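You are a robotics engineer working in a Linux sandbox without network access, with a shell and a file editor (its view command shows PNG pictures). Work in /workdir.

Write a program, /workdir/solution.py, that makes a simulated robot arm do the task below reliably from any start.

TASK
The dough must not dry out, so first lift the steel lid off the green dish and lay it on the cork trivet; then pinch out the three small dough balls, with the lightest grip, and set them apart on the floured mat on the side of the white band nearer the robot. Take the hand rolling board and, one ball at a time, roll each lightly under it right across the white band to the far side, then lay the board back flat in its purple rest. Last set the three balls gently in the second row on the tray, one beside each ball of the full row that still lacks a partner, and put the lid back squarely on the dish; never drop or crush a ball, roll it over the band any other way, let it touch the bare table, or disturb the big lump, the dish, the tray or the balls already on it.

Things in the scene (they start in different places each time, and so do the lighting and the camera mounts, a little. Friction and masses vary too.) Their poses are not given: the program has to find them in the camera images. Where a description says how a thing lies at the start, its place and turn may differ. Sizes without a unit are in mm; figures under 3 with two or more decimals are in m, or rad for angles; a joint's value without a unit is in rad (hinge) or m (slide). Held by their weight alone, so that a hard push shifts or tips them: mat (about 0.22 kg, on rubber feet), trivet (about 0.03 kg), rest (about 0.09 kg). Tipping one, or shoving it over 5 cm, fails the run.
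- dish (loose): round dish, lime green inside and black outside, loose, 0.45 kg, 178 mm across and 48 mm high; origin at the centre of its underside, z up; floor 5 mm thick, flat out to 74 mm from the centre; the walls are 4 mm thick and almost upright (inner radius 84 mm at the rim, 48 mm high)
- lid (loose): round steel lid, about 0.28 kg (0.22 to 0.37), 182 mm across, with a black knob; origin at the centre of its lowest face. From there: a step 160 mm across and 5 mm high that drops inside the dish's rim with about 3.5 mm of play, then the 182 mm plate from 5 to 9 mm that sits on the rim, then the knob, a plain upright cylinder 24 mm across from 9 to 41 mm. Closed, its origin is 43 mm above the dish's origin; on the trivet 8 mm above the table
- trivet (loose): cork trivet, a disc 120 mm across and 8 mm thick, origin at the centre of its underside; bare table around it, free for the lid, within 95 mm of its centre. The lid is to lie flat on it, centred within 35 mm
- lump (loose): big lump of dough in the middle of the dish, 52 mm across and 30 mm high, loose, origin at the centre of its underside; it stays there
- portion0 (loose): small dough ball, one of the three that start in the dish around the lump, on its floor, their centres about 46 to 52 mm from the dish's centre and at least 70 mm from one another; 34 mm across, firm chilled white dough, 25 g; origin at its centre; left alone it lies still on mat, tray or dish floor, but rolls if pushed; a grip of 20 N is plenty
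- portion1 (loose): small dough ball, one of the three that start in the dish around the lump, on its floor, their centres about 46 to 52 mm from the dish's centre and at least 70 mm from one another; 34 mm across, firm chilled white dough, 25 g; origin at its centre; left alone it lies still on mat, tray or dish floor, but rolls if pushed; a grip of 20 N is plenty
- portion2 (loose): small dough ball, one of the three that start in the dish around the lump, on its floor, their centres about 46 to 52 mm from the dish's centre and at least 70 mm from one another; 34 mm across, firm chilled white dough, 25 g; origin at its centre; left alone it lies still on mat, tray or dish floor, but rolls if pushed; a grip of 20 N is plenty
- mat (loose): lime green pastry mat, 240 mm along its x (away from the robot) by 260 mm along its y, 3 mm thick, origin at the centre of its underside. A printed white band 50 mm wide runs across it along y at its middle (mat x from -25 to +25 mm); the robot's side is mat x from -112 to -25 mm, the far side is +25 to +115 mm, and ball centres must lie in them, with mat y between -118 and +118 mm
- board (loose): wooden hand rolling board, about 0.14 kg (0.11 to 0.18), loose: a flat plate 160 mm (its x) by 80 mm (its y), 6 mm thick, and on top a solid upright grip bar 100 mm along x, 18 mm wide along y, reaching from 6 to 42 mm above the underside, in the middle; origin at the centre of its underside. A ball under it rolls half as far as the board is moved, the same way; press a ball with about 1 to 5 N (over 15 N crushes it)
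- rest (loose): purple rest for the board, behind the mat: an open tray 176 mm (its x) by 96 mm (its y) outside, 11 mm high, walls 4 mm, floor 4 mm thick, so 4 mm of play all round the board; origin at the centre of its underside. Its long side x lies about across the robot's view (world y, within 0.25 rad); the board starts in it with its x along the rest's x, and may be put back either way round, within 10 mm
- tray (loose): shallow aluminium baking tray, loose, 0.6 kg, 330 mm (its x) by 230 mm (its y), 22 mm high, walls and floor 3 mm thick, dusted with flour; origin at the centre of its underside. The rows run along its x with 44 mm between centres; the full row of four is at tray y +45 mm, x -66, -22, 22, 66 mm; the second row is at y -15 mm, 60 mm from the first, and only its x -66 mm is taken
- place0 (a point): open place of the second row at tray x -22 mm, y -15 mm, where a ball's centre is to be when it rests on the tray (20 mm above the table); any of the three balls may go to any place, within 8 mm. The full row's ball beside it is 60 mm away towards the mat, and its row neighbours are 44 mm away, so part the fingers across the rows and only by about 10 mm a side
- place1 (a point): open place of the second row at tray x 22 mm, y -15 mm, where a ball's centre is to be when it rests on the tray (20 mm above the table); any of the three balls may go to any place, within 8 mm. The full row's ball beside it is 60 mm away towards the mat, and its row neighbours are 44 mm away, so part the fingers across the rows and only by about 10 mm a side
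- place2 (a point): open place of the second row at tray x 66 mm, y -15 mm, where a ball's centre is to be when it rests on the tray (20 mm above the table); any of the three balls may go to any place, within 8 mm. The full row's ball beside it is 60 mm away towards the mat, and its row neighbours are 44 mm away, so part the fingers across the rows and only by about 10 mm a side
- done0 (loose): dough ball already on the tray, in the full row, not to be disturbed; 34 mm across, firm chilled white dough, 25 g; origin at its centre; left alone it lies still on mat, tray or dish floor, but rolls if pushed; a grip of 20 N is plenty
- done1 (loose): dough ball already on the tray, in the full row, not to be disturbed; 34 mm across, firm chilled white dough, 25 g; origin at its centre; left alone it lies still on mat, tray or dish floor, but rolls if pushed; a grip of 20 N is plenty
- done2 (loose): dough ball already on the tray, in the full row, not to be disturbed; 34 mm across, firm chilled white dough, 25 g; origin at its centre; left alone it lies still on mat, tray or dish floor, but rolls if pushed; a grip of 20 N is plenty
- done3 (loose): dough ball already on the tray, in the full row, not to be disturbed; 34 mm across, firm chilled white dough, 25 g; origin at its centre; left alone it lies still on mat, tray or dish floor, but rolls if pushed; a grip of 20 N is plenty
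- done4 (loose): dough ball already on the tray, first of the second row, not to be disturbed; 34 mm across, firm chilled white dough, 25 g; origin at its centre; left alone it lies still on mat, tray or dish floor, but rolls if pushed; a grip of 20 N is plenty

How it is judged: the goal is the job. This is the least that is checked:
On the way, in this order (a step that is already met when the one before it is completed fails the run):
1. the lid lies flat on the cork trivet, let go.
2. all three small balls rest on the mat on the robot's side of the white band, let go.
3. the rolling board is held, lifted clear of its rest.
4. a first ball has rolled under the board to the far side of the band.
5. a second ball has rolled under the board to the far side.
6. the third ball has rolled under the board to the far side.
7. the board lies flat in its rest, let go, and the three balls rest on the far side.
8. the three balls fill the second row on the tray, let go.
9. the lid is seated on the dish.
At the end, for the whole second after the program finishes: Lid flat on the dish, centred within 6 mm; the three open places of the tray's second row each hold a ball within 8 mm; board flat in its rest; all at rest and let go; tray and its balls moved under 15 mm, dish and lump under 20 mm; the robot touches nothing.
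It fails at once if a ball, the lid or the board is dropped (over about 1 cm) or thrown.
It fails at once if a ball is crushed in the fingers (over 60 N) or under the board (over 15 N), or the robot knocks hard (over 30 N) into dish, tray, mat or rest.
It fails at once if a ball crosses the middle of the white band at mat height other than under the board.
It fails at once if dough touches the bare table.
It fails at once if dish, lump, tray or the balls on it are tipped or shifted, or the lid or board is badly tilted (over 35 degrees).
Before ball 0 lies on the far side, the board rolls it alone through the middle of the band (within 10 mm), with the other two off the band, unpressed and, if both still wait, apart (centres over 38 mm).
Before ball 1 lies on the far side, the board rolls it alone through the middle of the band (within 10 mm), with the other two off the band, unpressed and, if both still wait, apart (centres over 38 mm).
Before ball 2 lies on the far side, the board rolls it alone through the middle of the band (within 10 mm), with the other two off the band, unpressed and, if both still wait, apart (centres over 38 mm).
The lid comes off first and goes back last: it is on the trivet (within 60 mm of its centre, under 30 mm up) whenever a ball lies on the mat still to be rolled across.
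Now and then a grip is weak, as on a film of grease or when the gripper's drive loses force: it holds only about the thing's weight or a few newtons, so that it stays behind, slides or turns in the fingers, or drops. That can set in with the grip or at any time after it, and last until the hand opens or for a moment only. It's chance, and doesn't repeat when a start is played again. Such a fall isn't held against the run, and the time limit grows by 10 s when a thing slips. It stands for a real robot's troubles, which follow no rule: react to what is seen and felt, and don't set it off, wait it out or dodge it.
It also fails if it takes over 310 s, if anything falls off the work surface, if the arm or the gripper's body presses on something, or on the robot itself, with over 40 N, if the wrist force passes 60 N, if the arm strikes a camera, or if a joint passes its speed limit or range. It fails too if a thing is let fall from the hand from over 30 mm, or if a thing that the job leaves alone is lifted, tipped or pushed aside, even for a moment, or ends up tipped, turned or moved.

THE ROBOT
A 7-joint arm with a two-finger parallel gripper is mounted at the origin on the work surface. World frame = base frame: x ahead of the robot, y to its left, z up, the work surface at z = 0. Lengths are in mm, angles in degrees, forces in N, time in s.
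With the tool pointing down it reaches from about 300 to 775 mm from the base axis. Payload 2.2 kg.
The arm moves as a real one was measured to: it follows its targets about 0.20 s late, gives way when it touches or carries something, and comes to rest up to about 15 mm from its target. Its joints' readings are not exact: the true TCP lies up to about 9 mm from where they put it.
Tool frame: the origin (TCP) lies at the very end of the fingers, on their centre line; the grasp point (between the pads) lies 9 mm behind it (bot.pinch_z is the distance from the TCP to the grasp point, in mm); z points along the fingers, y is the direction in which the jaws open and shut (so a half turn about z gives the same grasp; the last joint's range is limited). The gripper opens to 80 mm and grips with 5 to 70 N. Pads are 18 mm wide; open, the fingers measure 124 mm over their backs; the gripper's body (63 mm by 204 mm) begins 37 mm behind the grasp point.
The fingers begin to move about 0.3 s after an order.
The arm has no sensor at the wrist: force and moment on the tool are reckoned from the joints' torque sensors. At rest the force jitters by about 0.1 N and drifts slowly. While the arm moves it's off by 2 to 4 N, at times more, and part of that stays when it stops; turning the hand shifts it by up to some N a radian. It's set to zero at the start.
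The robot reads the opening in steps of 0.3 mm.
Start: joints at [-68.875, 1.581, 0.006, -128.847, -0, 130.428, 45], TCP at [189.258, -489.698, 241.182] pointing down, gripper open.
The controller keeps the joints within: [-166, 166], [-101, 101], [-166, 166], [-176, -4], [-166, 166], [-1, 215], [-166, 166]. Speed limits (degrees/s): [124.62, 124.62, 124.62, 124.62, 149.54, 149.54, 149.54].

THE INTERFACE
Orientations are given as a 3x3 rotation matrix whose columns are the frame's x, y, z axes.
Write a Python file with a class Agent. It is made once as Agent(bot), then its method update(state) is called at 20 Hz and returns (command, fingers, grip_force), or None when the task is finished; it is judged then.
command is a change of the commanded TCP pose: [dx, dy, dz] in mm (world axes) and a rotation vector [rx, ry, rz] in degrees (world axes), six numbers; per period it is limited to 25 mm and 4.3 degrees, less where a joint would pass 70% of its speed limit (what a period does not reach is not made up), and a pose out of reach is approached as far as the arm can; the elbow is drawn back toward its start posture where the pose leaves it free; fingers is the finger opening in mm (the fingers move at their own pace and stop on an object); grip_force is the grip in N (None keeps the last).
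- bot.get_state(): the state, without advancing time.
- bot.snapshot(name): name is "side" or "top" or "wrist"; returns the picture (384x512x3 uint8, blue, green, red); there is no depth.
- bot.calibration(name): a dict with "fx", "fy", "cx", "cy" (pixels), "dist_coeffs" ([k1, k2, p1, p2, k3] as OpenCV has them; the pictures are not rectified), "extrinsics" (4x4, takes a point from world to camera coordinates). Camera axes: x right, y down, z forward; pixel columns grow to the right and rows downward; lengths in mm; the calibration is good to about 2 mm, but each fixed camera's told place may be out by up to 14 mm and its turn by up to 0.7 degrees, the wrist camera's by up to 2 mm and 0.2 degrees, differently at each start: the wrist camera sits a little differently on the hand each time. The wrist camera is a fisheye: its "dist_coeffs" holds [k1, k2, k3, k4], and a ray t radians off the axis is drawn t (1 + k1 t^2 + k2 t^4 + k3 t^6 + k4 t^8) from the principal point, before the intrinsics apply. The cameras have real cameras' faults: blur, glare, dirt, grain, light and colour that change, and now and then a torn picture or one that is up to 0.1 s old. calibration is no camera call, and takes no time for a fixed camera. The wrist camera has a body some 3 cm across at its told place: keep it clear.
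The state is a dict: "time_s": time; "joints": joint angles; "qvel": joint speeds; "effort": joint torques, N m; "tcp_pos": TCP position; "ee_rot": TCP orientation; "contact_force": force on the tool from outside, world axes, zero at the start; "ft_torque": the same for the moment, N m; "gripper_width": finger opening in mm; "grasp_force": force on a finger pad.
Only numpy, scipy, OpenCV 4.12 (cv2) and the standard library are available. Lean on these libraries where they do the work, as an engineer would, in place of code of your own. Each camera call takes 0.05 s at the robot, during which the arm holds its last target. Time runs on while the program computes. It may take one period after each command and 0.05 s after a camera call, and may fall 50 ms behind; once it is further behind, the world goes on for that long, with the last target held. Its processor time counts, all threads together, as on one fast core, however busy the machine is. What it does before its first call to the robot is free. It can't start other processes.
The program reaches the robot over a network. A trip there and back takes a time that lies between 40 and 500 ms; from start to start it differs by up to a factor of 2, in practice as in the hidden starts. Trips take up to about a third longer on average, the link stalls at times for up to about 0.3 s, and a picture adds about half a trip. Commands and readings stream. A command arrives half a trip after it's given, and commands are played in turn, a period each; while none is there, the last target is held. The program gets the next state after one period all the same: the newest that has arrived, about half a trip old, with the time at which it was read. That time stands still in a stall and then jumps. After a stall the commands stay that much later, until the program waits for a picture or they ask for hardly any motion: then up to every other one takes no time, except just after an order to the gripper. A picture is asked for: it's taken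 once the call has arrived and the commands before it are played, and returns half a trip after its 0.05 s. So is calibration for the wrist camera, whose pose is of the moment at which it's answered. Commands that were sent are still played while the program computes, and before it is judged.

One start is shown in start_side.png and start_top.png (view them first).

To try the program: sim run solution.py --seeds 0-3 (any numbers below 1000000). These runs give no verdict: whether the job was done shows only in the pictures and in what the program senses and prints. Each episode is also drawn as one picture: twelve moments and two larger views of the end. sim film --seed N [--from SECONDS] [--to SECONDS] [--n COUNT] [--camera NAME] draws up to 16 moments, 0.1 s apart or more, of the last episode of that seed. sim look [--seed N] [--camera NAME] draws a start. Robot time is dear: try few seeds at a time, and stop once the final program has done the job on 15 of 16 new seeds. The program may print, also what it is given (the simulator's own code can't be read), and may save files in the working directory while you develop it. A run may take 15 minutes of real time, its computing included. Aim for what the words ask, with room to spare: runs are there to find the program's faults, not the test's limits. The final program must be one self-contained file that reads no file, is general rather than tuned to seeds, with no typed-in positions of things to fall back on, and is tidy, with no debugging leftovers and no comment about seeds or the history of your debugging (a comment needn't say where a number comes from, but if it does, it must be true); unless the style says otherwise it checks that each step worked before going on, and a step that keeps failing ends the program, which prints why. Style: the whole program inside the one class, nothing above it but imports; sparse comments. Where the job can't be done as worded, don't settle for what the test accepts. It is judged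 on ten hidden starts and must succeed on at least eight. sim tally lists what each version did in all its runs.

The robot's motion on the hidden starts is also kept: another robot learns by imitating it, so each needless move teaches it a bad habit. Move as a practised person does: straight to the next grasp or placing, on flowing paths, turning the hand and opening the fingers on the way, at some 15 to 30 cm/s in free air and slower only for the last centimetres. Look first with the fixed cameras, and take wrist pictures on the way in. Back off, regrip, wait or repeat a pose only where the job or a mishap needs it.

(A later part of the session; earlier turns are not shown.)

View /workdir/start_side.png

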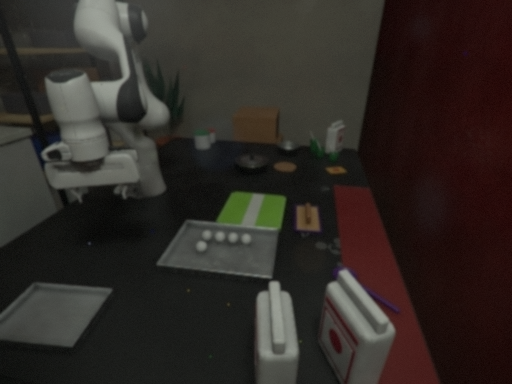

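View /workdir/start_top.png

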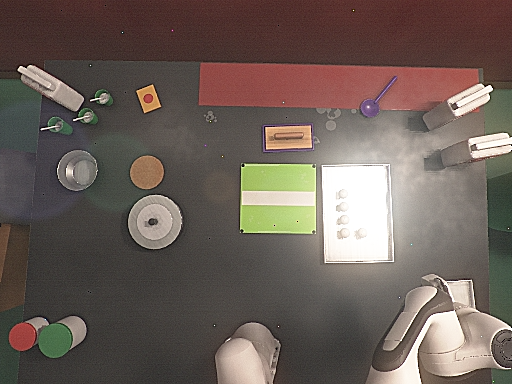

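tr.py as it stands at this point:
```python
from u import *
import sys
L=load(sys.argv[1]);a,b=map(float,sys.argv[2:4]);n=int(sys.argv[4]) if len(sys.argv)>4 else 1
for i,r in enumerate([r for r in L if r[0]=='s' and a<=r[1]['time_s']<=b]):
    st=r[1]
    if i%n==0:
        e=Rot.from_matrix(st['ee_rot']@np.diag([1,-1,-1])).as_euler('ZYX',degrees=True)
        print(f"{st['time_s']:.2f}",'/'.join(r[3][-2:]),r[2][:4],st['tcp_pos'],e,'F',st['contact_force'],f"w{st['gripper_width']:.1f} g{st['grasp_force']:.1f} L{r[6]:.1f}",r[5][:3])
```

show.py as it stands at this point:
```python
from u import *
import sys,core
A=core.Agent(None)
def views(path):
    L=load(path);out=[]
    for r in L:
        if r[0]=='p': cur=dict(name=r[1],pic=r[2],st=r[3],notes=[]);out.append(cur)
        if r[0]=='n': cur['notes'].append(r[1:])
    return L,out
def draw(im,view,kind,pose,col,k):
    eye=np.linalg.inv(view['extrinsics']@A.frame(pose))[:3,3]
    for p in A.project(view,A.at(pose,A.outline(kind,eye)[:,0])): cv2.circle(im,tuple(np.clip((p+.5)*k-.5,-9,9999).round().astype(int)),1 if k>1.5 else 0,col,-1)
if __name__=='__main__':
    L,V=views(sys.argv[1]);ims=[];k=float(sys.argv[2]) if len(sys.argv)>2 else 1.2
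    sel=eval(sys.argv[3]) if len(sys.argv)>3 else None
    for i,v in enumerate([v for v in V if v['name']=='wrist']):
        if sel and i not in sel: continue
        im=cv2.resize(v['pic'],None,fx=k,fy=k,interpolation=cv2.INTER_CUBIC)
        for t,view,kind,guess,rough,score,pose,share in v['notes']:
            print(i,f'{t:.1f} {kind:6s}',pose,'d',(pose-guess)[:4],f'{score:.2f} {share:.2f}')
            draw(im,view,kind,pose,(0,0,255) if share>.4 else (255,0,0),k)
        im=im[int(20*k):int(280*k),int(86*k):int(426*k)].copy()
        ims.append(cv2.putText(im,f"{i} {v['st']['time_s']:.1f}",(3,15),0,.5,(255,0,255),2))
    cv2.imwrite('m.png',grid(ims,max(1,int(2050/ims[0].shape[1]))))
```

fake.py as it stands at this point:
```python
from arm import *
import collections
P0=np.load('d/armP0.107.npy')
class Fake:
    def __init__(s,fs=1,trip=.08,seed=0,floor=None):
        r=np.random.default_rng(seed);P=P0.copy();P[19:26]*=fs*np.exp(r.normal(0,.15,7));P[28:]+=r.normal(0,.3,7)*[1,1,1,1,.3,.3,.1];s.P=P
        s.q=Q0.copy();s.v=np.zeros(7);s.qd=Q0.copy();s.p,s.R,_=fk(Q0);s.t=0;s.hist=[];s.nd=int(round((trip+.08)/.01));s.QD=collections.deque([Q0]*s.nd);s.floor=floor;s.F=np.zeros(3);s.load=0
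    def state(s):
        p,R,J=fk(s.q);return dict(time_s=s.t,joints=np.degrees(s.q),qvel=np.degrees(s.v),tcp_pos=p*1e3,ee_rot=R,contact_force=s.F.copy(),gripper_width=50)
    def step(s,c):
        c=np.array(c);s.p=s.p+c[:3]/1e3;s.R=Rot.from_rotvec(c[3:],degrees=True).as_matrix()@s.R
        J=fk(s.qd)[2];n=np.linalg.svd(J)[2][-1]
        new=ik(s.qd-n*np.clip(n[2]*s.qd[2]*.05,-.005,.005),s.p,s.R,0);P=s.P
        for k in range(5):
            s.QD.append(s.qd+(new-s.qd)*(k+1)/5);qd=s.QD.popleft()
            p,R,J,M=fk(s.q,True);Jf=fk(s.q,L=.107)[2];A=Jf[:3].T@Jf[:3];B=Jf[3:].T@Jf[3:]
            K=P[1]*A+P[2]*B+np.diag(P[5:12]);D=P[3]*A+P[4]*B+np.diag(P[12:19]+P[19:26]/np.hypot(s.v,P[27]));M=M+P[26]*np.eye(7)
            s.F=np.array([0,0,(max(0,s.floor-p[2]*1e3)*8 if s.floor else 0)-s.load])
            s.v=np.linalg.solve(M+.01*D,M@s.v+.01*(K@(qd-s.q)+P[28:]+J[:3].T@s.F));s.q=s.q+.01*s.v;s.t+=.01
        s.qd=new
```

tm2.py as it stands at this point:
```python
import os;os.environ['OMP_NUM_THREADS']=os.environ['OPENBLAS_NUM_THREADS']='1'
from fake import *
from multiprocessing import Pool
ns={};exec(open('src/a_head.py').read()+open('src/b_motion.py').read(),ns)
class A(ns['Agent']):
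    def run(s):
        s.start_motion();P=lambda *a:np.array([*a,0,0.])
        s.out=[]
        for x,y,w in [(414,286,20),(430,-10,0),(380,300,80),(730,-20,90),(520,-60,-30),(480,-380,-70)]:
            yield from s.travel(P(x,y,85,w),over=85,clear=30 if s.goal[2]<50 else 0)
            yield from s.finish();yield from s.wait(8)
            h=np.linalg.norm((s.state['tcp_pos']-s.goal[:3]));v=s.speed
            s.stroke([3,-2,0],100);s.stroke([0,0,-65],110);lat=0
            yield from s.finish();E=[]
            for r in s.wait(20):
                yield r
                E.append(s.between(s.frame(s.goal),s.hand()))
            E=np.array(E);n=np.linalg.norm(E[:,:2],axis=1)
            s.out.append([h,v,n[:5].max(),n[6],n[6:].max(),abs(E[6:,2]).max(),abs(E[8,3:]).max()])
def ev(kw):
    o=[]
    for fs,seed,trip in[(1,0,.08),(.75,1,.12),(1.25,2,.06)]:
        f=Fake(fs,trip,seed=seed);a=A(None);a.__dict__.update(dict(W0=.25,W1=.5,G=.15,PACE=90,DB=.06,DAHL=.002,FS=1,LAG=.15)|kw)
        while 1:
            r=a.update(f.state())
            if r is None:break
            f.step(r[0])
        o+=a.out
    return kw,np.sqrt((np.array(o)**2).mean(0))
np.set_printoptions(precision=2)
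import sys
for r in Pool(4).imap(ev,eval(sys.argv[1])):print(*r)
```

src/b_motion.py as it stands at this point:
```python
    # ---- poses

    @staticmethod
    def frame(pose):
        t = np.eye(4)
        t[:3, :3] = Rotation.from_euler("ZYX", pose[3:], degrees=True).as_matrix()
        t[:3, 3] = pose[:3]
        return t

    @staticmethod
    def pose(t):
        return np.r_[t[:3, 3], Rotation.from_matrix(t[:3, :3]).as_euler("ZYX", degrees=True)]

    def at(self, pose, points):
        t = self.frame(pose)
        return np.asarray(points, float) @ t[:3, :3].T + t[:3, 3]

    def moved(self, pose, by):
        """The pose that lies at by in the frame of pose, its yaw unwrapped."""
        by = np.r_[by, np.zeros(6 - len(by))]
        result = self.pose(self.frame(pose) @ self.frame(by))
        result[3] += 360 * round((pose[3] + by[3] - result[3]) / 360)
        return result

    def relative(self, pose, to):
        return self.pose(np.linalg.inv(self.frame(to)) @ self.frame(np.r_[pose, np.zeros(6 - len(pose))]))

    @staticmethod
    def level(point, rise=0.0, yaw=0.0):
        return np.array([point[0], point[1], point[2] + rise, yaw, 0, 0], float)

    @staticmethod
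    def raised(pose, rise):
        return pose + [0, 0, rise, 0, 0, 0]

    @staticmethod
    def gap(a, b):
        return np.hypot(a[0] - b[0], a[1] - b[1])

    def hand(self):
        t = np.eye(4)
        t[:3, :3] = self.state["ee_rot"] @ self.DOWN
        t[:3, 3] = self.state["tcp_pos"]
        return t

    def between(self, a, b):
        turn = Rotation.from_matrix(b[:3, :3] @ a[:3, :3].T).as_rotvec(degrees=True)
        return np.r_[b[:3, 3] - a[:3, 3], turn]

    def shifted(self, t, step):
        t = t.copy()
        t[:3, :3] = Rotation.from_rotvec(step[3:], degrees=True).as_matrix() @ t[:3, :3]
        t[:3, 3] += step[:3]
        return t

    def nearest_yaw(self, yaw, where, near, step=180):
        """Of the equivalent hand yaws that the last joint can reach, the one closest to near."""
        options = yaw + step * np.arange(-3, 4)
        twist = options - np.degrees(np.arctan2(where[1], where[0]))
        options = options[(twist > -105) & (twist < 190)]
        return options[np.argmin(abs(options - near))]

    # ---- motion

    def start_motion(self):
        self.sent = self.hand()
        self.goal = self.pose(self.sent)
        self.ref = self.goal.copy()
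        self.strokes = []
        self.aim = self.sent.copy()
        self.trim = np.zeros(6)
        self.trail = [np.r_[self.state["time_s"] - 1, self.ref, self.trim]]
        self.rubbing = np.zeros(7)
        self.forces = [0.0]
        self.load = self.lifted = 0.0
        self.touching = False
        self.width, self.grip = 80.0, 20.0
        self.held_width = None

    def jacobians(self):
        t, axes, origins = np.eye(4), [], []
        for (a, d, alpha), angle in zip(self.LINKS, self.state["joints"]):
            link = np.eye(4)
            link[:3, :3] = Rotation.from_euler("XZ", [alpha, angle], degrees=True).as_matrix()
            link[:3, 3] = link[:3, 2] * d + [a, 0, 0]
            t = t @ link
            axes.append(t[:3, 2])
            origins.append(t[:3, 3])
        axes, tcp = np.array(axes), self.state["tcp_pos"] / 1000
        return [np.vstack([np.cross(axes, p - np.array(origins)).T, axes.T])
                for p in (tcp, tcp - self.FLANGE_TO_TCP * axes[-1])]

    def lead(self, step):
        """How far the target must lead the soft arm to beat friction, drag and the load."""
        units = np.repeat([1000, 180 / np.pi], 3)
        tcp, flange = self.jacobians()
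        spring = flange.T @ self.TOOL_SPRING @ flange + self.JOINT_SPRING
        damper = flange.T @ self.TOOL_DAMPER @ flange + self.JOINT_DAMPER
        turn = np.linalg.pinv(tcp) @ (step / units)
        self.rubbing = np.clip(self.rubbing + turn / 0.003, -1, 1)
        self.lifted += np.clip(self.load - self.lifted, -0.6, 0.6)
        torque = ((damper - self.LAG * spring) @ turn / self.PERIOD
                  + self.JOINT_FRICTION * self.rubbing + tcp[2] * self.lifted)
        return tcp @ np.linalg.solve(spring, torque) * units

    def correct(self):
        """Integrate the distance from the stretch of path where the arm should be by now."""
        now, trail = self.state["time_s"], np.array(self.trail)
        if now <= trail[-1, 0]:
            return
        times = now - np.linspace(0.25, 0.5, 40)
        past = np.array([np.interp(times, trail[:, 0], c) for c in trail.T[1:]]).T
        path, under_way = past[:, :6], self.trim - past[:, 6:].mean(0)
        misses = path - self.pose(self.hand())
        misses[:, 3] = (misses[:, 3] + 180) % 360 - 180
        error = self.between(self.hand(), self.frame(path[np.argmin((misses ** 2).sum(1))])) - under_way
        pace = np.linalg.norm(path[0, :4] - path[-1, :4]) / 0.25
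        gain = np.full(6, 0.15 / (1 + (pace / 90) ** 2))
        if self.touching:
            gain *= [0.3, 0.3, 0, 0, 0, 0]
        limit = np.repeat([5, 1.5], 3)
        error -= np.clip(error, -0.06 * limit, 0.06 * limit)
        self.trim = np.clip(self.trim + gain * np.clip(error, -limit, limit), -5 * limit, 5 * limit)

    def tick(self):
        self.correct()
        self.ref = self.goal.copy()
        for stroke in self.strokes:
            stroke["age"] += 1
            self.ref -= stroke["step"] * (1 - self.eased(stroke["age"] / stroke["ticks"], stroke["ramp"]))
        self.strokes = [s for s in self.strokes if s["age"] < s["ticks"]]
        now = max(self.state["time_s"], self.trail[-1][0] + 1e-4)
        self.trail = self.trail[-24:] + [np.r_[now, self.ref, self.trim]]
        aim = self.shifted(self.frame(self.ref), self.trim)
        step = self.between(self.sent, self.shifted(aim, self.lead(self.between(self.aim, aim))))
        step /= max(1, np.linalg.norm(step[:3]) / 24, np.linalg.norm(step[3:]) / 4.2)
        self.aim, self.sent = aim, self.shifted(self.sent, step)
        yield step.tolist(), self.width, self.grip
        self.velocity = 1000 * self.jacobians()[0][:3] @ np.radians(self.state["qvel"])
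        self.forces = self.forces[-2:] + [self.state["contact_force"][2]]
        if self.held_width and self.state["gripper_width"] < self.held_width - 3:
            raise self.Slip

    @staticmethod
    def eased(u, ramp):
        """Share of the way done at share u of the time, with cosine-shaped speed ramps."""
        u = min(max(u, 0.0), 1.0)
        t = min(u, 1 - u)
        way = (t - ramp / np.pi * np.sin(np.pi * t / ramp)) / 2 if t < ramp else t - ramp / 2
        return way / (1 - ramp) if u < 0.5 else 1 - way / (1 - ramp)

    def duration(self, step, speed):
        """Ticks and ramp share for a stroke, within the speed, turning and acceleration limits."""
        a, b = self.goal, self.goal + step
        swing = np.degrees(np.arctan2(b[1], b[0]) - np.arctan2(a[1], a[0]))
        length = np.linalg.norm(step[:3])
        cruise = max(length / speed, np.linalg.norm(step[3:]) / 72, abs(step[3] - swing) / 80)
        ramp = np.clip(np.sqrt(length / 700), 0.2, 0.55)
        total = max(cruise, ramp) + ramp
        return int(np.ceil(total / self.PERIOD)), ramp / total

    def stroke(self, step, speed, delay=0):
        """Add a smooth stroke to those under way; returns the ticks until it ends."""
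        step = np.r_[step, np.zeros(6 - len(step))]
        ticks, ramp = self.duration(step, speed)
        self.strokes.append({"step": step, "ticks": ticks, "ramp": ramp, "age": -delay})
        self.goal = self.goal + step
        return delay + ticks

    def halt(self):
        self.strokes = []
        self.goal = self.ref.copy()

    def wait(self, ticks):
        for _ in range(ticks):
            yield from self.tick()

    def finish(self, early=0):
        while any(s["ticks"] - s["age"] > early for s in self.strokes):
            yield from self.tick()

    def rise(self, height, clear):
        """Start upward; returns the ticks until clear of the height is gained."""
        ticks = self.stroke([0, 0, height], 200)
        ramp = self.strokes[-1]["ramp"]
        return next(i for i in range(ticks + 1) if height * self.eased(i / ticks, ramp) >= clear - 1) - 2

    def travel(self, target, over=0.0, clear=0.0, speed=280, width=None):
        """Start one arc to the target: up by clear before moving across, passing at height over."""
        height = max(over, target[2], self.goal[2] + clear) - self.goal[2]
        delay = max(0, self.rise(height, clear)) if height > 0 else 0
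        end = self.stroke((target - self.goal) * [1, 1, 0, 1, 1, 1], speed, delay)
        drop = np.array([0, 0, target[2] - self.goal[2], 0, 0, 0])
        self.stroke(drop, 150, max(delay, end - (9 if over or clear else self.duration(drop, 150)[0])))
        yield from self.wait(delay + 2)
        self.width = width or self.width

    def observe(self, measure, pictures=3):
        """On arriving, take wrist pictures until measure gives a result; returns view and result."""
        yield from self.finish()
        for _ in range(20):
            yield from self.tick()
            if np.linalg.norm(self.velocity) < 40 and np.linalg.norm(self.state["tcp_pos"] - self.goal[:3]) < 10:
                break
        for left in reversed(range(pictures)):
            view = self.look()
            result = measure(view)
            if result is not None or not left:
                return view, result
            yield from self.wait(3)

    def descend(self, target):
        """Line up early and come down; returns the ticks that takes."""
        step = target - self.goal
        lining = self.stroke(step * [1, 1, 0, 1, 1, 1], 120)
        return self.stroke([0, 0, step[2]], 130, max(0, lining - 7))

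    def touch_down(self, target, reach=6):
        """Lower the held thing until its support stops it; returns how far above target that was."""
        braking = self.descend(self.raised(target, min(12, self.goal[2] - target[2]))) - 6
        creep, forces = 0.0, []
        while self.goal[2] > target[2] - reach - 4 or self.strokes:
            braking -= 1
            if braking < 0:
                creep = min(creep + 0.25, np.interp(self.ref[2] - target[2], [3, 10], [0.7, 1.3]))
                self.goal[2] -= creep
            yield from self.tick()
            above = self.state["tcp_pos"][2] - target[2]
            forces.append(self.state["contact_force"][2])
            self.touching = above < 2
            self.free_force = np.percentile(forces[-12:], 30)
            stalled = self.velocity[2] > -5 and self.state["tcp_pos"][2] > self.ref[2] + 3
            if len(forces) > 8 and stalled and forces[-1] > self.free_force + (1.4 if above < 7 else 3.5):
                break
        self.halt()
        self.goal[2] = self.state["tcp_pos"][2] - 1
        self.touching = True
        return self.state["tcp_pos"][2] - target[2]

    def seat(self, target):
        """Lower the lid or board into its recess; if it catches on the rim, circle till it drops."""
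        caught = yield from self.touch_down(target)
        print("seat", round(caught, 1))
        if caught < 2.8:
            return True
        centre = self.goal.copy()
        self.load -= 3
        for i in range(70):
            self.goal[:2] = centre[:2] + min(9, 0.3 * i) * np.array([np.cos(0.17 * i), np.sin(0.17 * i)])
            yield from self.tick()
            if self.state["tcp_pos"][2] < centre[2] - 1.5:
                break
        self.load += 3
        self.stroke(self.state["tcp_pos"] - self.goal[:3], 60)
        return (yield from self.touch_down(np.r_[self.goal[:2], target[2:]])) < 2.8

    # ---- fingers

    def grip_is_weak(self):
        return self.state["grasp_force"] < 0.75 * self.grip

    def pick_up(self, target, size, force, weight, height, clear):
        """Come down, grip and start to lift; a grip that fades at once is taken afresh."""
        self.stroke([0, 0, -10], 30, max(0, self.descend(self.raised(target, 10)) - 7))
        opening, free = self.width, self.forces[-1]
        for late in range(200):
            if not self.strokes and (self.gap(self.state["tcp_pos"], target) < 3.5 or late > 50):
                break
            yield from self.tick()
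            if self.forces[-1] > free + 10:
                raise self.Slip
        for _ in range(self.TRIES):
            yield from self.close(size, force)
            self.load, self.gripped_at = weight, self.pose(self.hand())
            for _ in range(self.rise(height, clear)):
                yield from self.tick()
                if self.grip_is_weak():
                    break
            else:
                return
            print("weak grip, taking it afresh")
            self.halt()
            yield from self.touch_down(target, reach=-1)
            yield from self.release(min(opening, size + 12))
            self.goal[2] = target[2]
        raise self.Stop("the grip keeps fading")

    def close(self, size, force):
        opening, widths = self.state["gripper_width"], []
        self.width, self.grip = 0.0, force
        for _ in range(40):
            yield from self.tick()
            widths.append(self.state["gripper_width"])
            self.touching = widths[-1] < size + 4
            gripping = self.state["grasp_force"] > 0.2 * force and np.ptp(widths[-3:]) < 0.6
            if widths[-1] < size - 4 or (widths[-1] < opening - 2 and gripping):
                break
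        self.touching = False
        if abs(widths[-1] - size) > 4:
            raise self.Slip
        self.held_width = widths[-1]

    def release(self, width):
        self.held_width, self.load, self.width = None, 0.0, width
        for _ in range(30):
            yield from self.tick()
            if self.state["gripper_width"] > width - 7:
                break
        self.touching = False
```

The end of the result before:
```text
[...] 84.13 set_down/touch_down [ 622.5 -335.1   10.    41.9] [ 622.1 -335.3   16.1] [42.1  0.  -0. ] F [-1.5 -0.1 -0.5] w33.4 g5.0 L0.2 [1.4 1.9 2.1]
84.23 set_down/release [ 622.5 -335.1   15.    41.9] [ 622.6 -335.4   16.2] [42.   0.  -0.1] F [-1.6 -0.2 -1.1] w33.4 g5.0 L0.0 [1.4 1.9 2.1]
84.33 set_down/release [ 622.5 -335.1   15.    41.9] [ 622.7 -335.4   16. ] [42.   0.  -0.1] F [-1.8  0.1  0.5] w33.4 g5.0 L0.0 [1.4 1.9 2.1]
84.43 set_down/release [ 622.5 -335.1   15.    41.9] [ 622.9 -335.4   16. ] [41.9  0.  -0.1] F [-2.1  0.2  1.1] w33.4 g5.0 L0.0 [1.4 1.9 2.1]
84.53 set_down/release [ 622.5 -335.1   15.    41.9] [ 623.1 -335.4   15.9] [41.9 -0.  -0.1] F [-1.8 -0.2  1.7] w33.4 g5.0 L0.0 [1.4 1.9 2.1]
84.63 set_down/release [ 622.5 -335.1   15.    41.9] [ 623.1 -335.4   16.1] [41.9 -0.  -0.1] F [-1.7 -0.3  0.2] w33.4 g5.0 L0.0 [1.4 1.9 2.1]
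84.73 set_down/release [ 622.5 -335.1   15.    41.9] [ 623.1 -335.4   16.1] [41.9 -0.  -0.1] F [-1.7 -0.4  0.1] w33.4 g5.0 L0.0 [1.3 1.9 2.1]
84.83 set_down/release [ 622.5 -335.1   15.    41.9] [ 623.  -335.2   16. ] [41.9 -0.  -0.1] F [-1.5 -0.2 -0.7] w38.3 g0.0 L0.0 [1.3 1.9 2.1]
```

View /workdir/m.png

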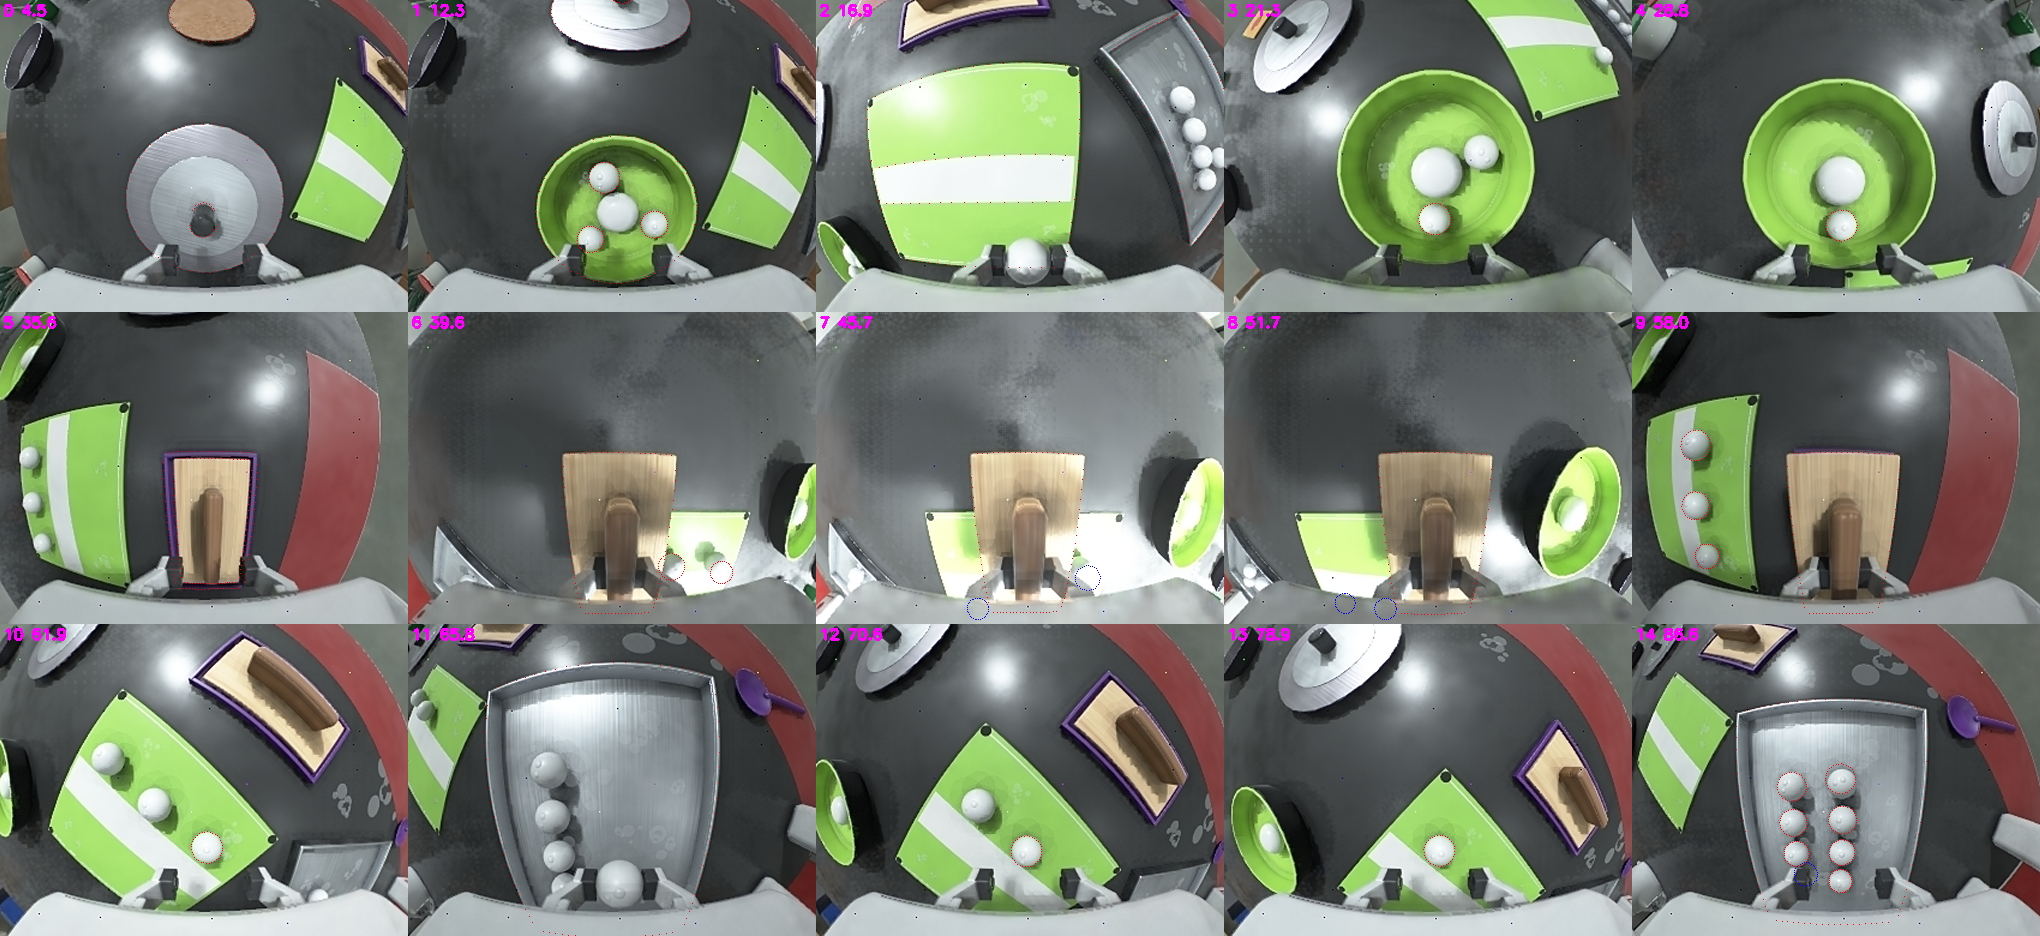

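```bash
cd /workdir; python3 tr.py d/r16810013.pkl 78.6 81.6 3 | cut -c1-150;  python3 tr.py d/r16810013.pkl 84.7 86.6 2 | cut -c1-150; sim film --seed 3 --from 79.8 --to 86.4 --n 16 --camera wrist
```

```text
78.64 take_ball/observe [547.3  57.6  75.7  41.9] [547.6  58.3  74.8] [42.  -0.   0.3] F [-2.2 -1.  -1.7] w52.1 g0.0 L0.0 [0.6 1.1 1.9]
78.93 take_ball/pick_up [547.4  57.3  75.5  41.9] [547.3  61.9  74.7] [41.9 -0.   0.2] F [-3.  -1.7 -1.7] w52.1 g0.0 L0.0 [ 0.6 -0.3  2.1]
79.08 take_ball/pick_up [548.2  55.6  68.1  41.9] [547.4  61.1  74.7] [41.8 -0.   0.2] F [-3.  -1.2 -1.2] w52.1 g0.0 L0.0 [ 0.6 -1.1  2.3]
79.23 take_ball/pick_up [548.5  54.8  50.7  41.9] [547.8  59.5  74.5] [41.7 -0.   0.1] F [-3.1 -0.6 -0.6] w52.1 g0.0 L0.0 [ 0.6 -1.4  2.4]
79.38 take_ball/pick_up [548.5  54.8  31.8  41.9] [549.   56.1  68.9] [41.6 -0.2 -0. ] F [-2.7 -0.2  0.6] w52.1 g0.0 L0.0 [ 0.5 -1.5  2.4]
79.53 take_ball/pick_up [548.5  54.8  20.1  41.9] [549.5  53.6  53.6] [41.4 -0.2 -0. ] F [-2.1 -0.8  0.3] w52.1 g0.0 L0.0 [ 0.3 -1.3  2.4]
79.68 take_ball/pick_up [548.5  54.8  16.2  41.9] [548.7  52.8  33.8] [41.2 -0.1  0.2] F [-2.1 -1.5 -0.7] w52.1 g0.0 L0.0 [ 0.3 -1.1  2.4]
79.83 pick_up/close [548.5  54.8  15.7  41.9] [547.4  53.   19.3] [41.3 -0.   0.3] F [-1.2 -1.3 -1.3] w52.1 g0.0 L0.0 [ 0.4 -0.8  2.4]
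79.98 pick_up/close [548.5  54.8  15.7  41.9] [547.5  53.6  14.1] [41.4  0.   0.2] F [-1.1 -1.5 -1.3] w52.1 g0.0 L0.0 [ 0.7 -0.6  2.7]
80.13 pick_up/close [548.5  54.8  15.7  41.9] [548.4  54.1  14.3] [41.4 -0.   0.1] F [-1.6 -1.4 -1.3] w52.1 g0.0 L0.0 [ 0.7 -0.5  3.1]
80.28 pick_up/close [548.5  54.8  15.7  41.9] [549.2  54.5  14.8] [41.5 -0.1  0.1] F [-1.9 -1.5 -1.6] w46.6 g0.0 L0.0 [ 0.5 -0.5  3.1]
80.43 pick_up/close [548.5  54.8  15.7  41.9] [549.3  54.7  14.8] [41.5 -0.1  0. ] F [-1.6 -1.7 -1. ] w33.4 g5.0 L0.0 [ 0.4 -0.5  3.2]
80.58 take_ball/pick_up [548.5  54.8  17.4  41.9] [549.4  54.6  14.8] [41.6 -0.1  0. ] F [-2.  -1.5 -1.1] w33.4 g5.0 L0.2 [ 0.3 -0.5  3.3]
80.73 take_ball/pick_up [548.5  54.8  35.3  41.9] [549.4  54.6  14.9] [41.7 -0.1  0. ] F [-2.  -1.6 -1.5] w33.4 g5.0 L0.2 [ 0.2 -0.5  3.4]
80.88 ball_to_tray/finish [549.   52.5  62.3  41.9] [549.   54.5  17.7] [42. -0.  0.] F [-2.1 -1.2 -3.9] w33.4 g5.0 L0.2 [ 0.1 -0.5  3.4]
81.03 ball_to_tray/finish [551.7  38.2  73.5  41.9] [548.1  53.7  33.5] [42.4  0.2  0.1] F [-2.4 -0.8 -4.1] w33.4 g5.0 L0.2 [ 0.1 -0.4  3.4]
81.18 ball_to_tray/finish [557.4   7.8  73.7  41.9] [550.8  51.3  60.3] [42.5  0.1 -0.1] F [-3.2 -0.8 -2.4] w33.4 g5.0 L0.2 [ 0.1 -0.3  3.4]
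81.33 ball_to_tray/finish [565.  -31.9  73.7  41.9] [555.   39.   77.1] [42.6 -0.2 -0.3] F [-2.6  1.4 -0.5] w33.4 g5.0 L0.2 [-0.3 -0.3  3.2]
81.48 ball_to_tray/finish [572.7 -72.5  73.7  41.9] [559.2   8.5  78.1] [42.6  0.  -0.3] F [-2.5  1.2 -1.1] w33.4 g5.0 L0.2 [-0.5 -0.4  2.8]
84.73 set_down/release [ 622.5 -335.1   15.    41.9] [ 623.1 -335.4   16.1] [41.9 -0.  -0.1] F [-1.7 -0.4  0.1] w33.4 g5.0 L0.0 [1.3 1.9 2.1]
84.83 set_down/release [ 622.5 -335.1   15.    41.9] [ 623.  -335.2   16. ] [41.9 -0.  -0.1] F [-1.5 -0.2 -0.7] w38.3 g0.0 L0.0 [1.3 1.9 2.1]
84.93 travel/wait [ 622.5 -335.1   16.1   41.9] [ 623.2 -334.8   16. ] [41.9 -0.  -0.1] F [-1.6 -0.3 -0.9] w46.1 g0.0 L0.0 [1.2 1.9 1.9]
85.03 travel/wait [ 622.5 -335.1   22.6   41.9] [ 623.3 -334.5   16. ] [41.9 -0.  -0. ] F [-1.7 -0.5 -0.7] w47.7 g0.0 L0.0 [1.1 1.9 1.8]
85.13 travel/wait [ 622.5 -335.1   36.6   41.9] [ 623.4 -334.4   16. ] [41.8 -0.1 -0. ] F [-1.9 -0.5 -0.8] w47.9 g0.0 L0.0 [1.  1.8 1.7]
85.23 travel/wait [ 621.4 -336.1   55.    41.9] [ 623.4 -334.3   16. ] [41.8 -0.1 -0. ] F [-2.  -0.5 -1. ] w47.9 g0.0 L0.0 [0.9 1.7 1.7]
85.33 observe/finish [ 614.7 -342.1   73.9   41.9] [ 623.4 -334.2   15.9] [41.8 -0.1 -0. ] F [-1.9 -0.6 -0.7] w47.9 g0.0 L0.0 [0.8 1.6 1.7]
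85.43 observe/finish [ 601.7 -353.8   90.7   41.9] [ 623.1 -334.    16.1] [41.8 -0.1  0. ] F [-1.8 -0.5 -1.5] w47.9 g0.0 L0.0 [0.8 1.5 1.7]
85.53 observe/finish [ 587.1 -366.9  101.    41.9] [ 622.6 -333.7   19.8] [41.8 -0.   0.1] F [-1.7 -0.5 -2.6] w47.9 g0.0 L0.0 [0.8 1.5 1.8]
85.63 observe/finish [ 576.9 -376.   104.3   41.9] [ 622.3 -333.6   30.5] [41.8 -0.   0.2] F [-1.8 -0.3 -2.9] w47.9 g0.0 L0.0 [0.8 1.4 2.1]
85.73 observe/finish [ 573.5 -379.   104.4   41.9] [ 621.1 -335.    48.2] [41.7 -0.1  0.2] F [-1.  -1.3 -2.9] w47.9 g0.0 L0.0 [0.8 1.4 2.3]
85.83 inspect_tray/observe [ 573.3 -379.2  104.4   41.9] [ 615.7 -340.    69.5] [41.7 -0.1  0.2] F [-0.6  0.9 -1.6] w47.9 g0.0 L0.0 [0.8 1.3 2.5]
85.93 inspect_tray/observe [ 573.3 -379.2  104.4   41.9] [ 606.  -351.    89.9] [41.7 -0.3 -0.2] F [-0.8  0.4  0. ] w49.7 g0.0 L0.0 [0.6 1.2 2.5]
86.03 inspect_tray/observe [ 573.3 -379.2  104.4   41.9] [ 592.9 -365.7  103.7] [41.6 -0.4 -0.6] F [-1.4 -0.2 -0.1] w50.0 g0.0 L0.0 [-0.1  1.1  2.2]
86.13 inspect_tray/observe [ 573.3 -379.2  104.4   41.9] [ 580.6 -378.5  109.1] [41.4 -0.5 -0.7] F [-2.4 -1.1 -1.3] w50.0 g0.0 L0.0 [-0.9  1.5  1.2]
86.23 inspect_tray/observe [ 573.3 -379.2  104.4   41.9] [ 573.5 -385.   108.5] [41.3 -0.4 -0.4] F [-1.9 -0.8 -1.5] w50.0 g0.0 L0.0 [-0.8  2.7  0.4]
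picture: /workdir/pics/part_1_3.png
```

View /workdir/pics/part_1_3.png

```bash
cd /workdir; python3 show.py d/r16809924.pkl 1.2 | grep -E "^(1[0-9]|0|1|2|5) "; python3 show.py d/r16810342.pkl 1.2 | grep -E "board|dish|lid|mat|rest|^1[0-9]"
```

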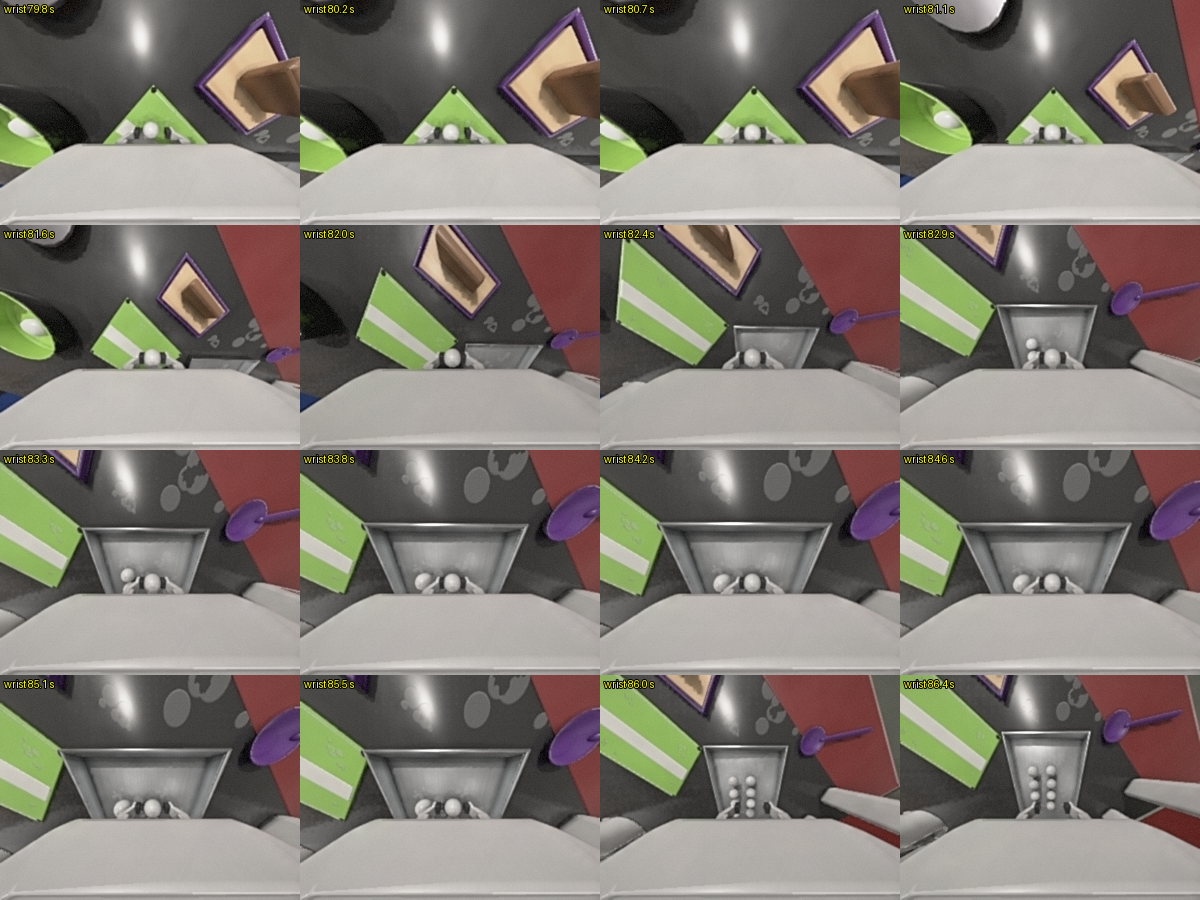

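```text
0 4.4 lid    [410.1 294.8  45.   18.3   0.    0. ] d [ 19.1 -14.2   2.    0. ] 0.67 0.84
0 4.4 trivet [627.5 364.9   4.    0.    0.    0. ] d [4.3 3.1 2.  0. ] 1.22 1.00
1 13.5 dish   [409.2 294.1   0.9   0.    0.    0. ] d [-1.  -0.7 -1.1  0. ] 0.56 0.83
1 13.5 ball   [452.1 317.6  22.9   0.    0.    0. ] d [42.9 23.5  0.   0. ] 0.91 0.94
1 13.5 ball   [407.3 245.9  22.9   0.    0.    0. ] d [ -1.9 -48.2   0.    0. ] 0.87 0.87
1 13.5 ball   [363.8 315.1  22.9   0.    0.    0. ] d [-45.4  21.    0.    0. ] 0.80 0.89
1 13.5 lid    [624.2 370.9  13.9  18.3   0.    0. ] d [-3.3  6.   2.   0. ] 0.99 0.86
2 18.0 mat    [473.   43.6   3.1  -1.2  -0.6  -0.4] d [-4.2 -4.3  1.1  1.1] 1.13 0.97
2 18.0 tray   [ 502.5 -363.6    4.3   -5.8   -0.2   -1. ] d [  4.2 -15.3   2.3   0. ] 0.65 1.00
5 37.1 board  [702.2  28.5   9.7  93.9   0.    0. ] d [-2.8 -6.6  3.7  0.9] 0.98 0.92
5 37.1 rest   [703.   28.1   6.9  94.7   0.    0. ] d [ 0.8 -0.4  1.2  0.8] 0.83 1.00
10 63.4 ball   [526.3 -28.7  23.1   0.    0.    0. ] d [ 7.6 10.3  0.   0. ] 0.85 0.97
11 67.3 tray   [ 489.2 -360.3    2.9   -5.2   -0.    -1.6] d [ -9.  -12.    0.9   0.6] 0.64 0.98
12 71.8 ball   [529.2  42.6  23.1   0.    0.    0. ] d [0.3 0.2 0.  0. ] 0.64 0.83
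13 80.5 ball   [532.7 115.   23.1   0.    0.    0. ] d [2.9 0.6 0.  0. ] 0.69 1.00
14 89.4 tray   [ 486.  -362.4    1.5   -5.    -0.1   -1.5] d [-3.3 -2.1 -1.3  0.2] 0.64 0.94
14 89.4 ball   [ 465.4 -372.4   21.5    0.     0.     0. ] d [ 2.7  3.   0.  -0.2] 0.64 0.83
14 89.4 ball   [ 553.  -378.9   21.5    0.     0.     0. ] d [ 2.6  4.3  0.  -0.2] 0.64 0.78
14 89.4 ball   [ 507.7 -375.6   21.5    0.     0.     0. ] d [ 1.2  3.7  0.  -0.2] 0.72 0.83
14 89.4 ball   [ 414.2 -317.8   21.5    0.     0.     0. ] d [-10.  -6.   0.   0.] 0.15 0.00
14 89.4 ball   [ 468.  -314.9   21.5    0.     0.     0. ] d [0.  0.7 0.  0. ] 0.38 0.50
14 89.4 ball   [ 512.7 -318.6   21.5    0.     0.     0. ] d [0.8 0.9 0.  0. ] 0.39 0.53
14 89.4 ball   [ 556.9 -322.2   21.5    0.     0.     0. ] d [1.3 1.2 0.  0. ] 0.77 0.86
14 89.4 ball   [ 418.7 -371.8   21.5    0.     0.     0. ] d [-0.2 -0.3  0.   0. ] 0.60 0.69
0 4.5 lid    [385.3 265.9  43.5  14.6   0.    0. ] d [-5.7 -4.1  0.5  0. ] 0.77 0.89
1 11.6 dish   [385.1 266.5   3.9   0.    0.    0. ] d [-0.3  0.6  3.4  0. ] 0.62 1.00
1 11.6 lid    [593.  361.9  12.4  14.6   0.    0. ] d [-1.   4.8  3.2  0. ] 0.82 0.83
2 16.4 mat    [ 474.3 -115.8    1.8   -1.6   -0.5   -0.6] d [-3.7 -1.2  1.3  1.2] 1.15 0.98
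5 37.6 board  [ 679.9 -158.7    9.2   95.5    0.     0. ] d [-7.9 -5.5  4.7 -0.5] 0.97 0.89
5 37.6 rest   [ 680.4 -159.2    6.4   95.7    0.     0. ] d [ 0.5 -0.6  1.2  0.2] 0.71 1.00
6 41.7 board  [ 373.6 -184.2   59.5   -0.9    2.1   -0.3] d [ 2.7 -0.2 -1.7  0.1] 0.00 1.00
7 47.5 board  [ 369.4 -115.    59.8   -1.3    2.3   -0.1] d [ 2.7 -0.2 -1.8  0.3] 0.00 1.00
8 53.4 board  [378.3 -41.   59.7  -1.3   2.1  -0.1] d [ 2.7 -0.3 -1.9  0.3] 0.00 1.00
9 59.5 board  [ 679.2 -162.2   47.   -83.5    0.8   -0.2] d [-0.3 -2.6 -2.3  0.3] 0.00 1.00
10 63.5 ball   [ 525.6 -190.2   21.8    0.     0.     0. ] d [-2.7 -0.9  0.   0. ] 0.80 0.78
11 67.2 tray   [ 457.5 -411.5    2.3   13.2    0.4   -1. ] d [-5.9 -4.4  1.8  1. ] 0.59 0.96
12 71.4 ball   [ 530.8 -120.4   21.8    0.     0.     0. ] d [ 0.6 -2.3  0.   0. ] 0.90 0.75
13 81.4 ball   [533.6 -46.   21.8   0.    0.    0. ] d [ 1.4 -0.7  0.   0. ] 0.84 0.75
14 88.4 tray   [ 456.9 -411.5    1.2   13.4    0.7   -0.3] d [-0.5  0.1 -1.1  0.2] 0.54 0.96
14 88.4 ball   [ 482.6 -420.8   21.2    0.     0.     0. ] d [ 0.8  0.1  0.  -0.2] 0.77 0.78
14 88.4 ball   [ 440.6 -431.6   21.2    0.     0.     0. ] d [ 1.6 -0.5  0.  -0.2] 0.74 0.69
14 88.4 ball   [ 525.  -410.5   21.2    0.     0.     0. ] d [ 0.3  0.2  0.  -0.2] 0.78 0.92
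14 88.4 ball   [ 390.3 -379.    21.2    0.     0.     0. ] d [8. 4. 0. 0.] 0.15 0.00
14 88.4 ball   [ 425.3 -371.7   21.2    0.     0.     0. ] d [0.2 1.1 0.  0. ] 0.87 0.97
14 88.4 ball   [ 467.7 -362.5   21.2    0.     0.     0. ] d [-0.2  0.1  0.   0. ] 0.88 0.92
14 88.4 ball   [ 512.1 -351.9   21.2    0.     0.     0. ] d [1.4 0.5 0.  0. ] 0.41 0.83
14 88.4 ball   [ 394.6 -440.7   21.2    0.     0.     0. ] d [-1.6  0.6  0.   0. ] 0.65 0.67
```

```bash
cd /workdir; python3 - <<'E'
s=open('src/b_motion.py').read()
s=s.replace('''        torque = ((damper - self.LAG * spring) @ turn / self.PERIOD
''','''        self.push += 0.6 * ((step - self.last_step)[:3] / 1000 / self.PERIOD ** 2 - self.push)
        self.last_step = step
        torque = ((damper - self.LAG * spring) @ turn / self.PERIOD + flange[:3].T @ self.push * self.MASS
''').replace("        self.rubbing = np.zeros(7)\n","        self.rubbing, self.last_step, self.push = np.zeros(7), np.zeros(6), np.zeros(3)\n").replace("length / 700","length / self.ACC").replace("0.2, 0.55)","0.2, self.RMAX)")
open('src/b_motion.py','w').write(s)
E
cat > tm2.py <<'E'
import os;os.environ['OMP_NUM_THREADS']=os.environ['OPENBLAS_NUM_THREADS']='1'
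from fake import *
from multiprocessing import Pool
ns={};exec(open('src/a_head.py').read()+open('src/b_motion.py').read(),ns)
class A(ns['Agent']):
    def run(s):
        s.start_motion();P=lambda *a:np.array([*a,0,0.])
        s.out=[]
        for x,y,w in [(414,286,20),(430,-80,0),(380,300,80),(730,-20,90),(380,-60,0),(580,-380,40),(540,60,40),(600,380,20)]:
            yield from s.travel(P(x,y,75,w),over=75,clear=30 if s.goal[2]<50 else 0)
            yield from s.finish();H=[];V=[]
            for r in s.wait(9):
                yield r
                H.append(np.linalg.norm(s.state['tcp_pos']-s.goal[:3]));V.append(np.linalg.norm(s.velocity))
            t=P(x+2,y-2,15,w);s.stroke([0,0,-10],30,max(0,s.descend(s.raised(t,10))-7))
            yield from s.finish();E=[]
            for r in s.wait(14):
                yield r
                E.append(s.between(s.frame(s.goal),s.hand()))
            E=np.array(E);n=np.linalg.norm(E[:,:2],axis=1)
            s.out.append([H[6],H[8],V[4],V[6],V[8],n[:5].max(),n[8:].max(),E[:,2].min(),E[-1,2],s.state['time_s']/8])
def ev(kw):
    o=[]
    for fs,seed,trip in[(1,0,.08),(.75,1,.12),(1.25,2,.06)]:
        f=Fake(fs,trip,seed=seed);a=A(None);a.__dict__.update(dict(MASS=0,ACC=700,RMAX=.55)|kw)
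        while 1:
            r=a.update(f.state())
            if r is None:break
            f.step(r[0])
        o+=a.out
    return kw,np.sqrt((np.array(o)**2).mean(0))
np.set_printoptions(precision=2)
import sys
for r in Pool(4).imap(ev,eval(sys.argv[1])):print(r[1],r[0])
E
python3 tm2.py "[dict(MASS=m,LAG=l) for l in (.1,.13,.16,.19) for m in (0,2,4,6)]+[dict(MASS=3,LAG=.15,RMAX=.75),dict(MASS=3,LAG=.15,RMAX=.75,ACC=450)]"
```

```text
[ 4.37  3.48 22.22 13.38 16.4   2.24  1.53  2.61  1.34  2.97] {'MASS': 0, 'LAG': 0.1}
[ 3.34  2.84 25.72 14.12 13.99  1.56  1.29  1.78  1.37  2.97] {'MASS': 2, 'LAG': 0.1}
[ 2.79  2.36 29.96 18.66 14.68  1.36  1.22  1.29  1.26  2.97] {'MASS': 4, 'LAG': 0.1}
[ 2.99  2.32 34.74 25.09 16.79  1.69  1.16  1.14  1.14  2.97] {'MASS': 6, 'LAG': 0.1}
[ 4.38  3.53 34.75 14.02 15.33  2.32  1.36  2.34  1.42  2.97] {'MASS': 0, 'LAG': 0.13}
[ 3.51  2.92 39.1  18.03 14.18  1.74  1.25  1.64  1.36  2.97] {'MASS': 2, 'LAG': 0.13}
[ 3.14  2.52 43.88 24.47 15.75  1.57  1.23  1.24  1.19  2.97] {'MASS': 4, 'LAG': 0.13}
[ 3.38  2.51 49.05 32.06 18.35  1.81  1.06  1.05  1.05  2.97] {'MASS': 6, 'LAG': 0.13}
[ 4.54  3.78 48.68 18.17 14.95  2.53  1.37  2.29  1.45  2.97] {'MASS': 0, 'LAG': 0.16}
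[ 3.8   3.21 53.38 23.83 15.01  1.98  1.33  1.67  1.37  2.97] {'MASS': 2, 'LAG': 0.16}
[ 3.56  2.85 58.43 31.11 17.54  1.82  1.33  1.27  1.18  2.97] {'MASS': 4, 'LAG': 0.16}
[ 3.8   2.74 63.72 39.19 20.51  2.04  1.22  1.02  0.99  2.97] {'MASS': 6, 'LAG': 0.16}
[ 4.78  4.09 63.2  24.1  15.56  2.78  1.44  2.45  1.54  2.97] {'MASS': 0, 'LAG': 0.19}
[ 4.12  3.51 68.1  30.55 16.47  2.24  1.44  1.86  1.43  2.97] {'MASS': 2, 'LAG': 0.19}
[ 3.94  3.14 73.26 38.29 19.45  2.13  1.5   1.43  1.24  2.97] {'MASS': 4, 'LAG': 0.19}
[ 4.19  2.99 78.65 46.55 23.55  2.33  1.49  1.12  1.02  2.97] {'MASS': 6, 'LAG': 0.19}
[ 2.85  2.48 34.75 18.31 12.6   1.71  1.24  1.33  1.17  3.09] {'MASS': 3, 'LAG': 0.15, 'RMAX': 0.75}
[ 2.65  2.25 31.96 17.39 13.01  1.56  1.08  1.24  1.13  3.2 ] {'MASS': 3, 'LAG': 0.15, 'RMAX': 0.75, 'ACC': 450}
```

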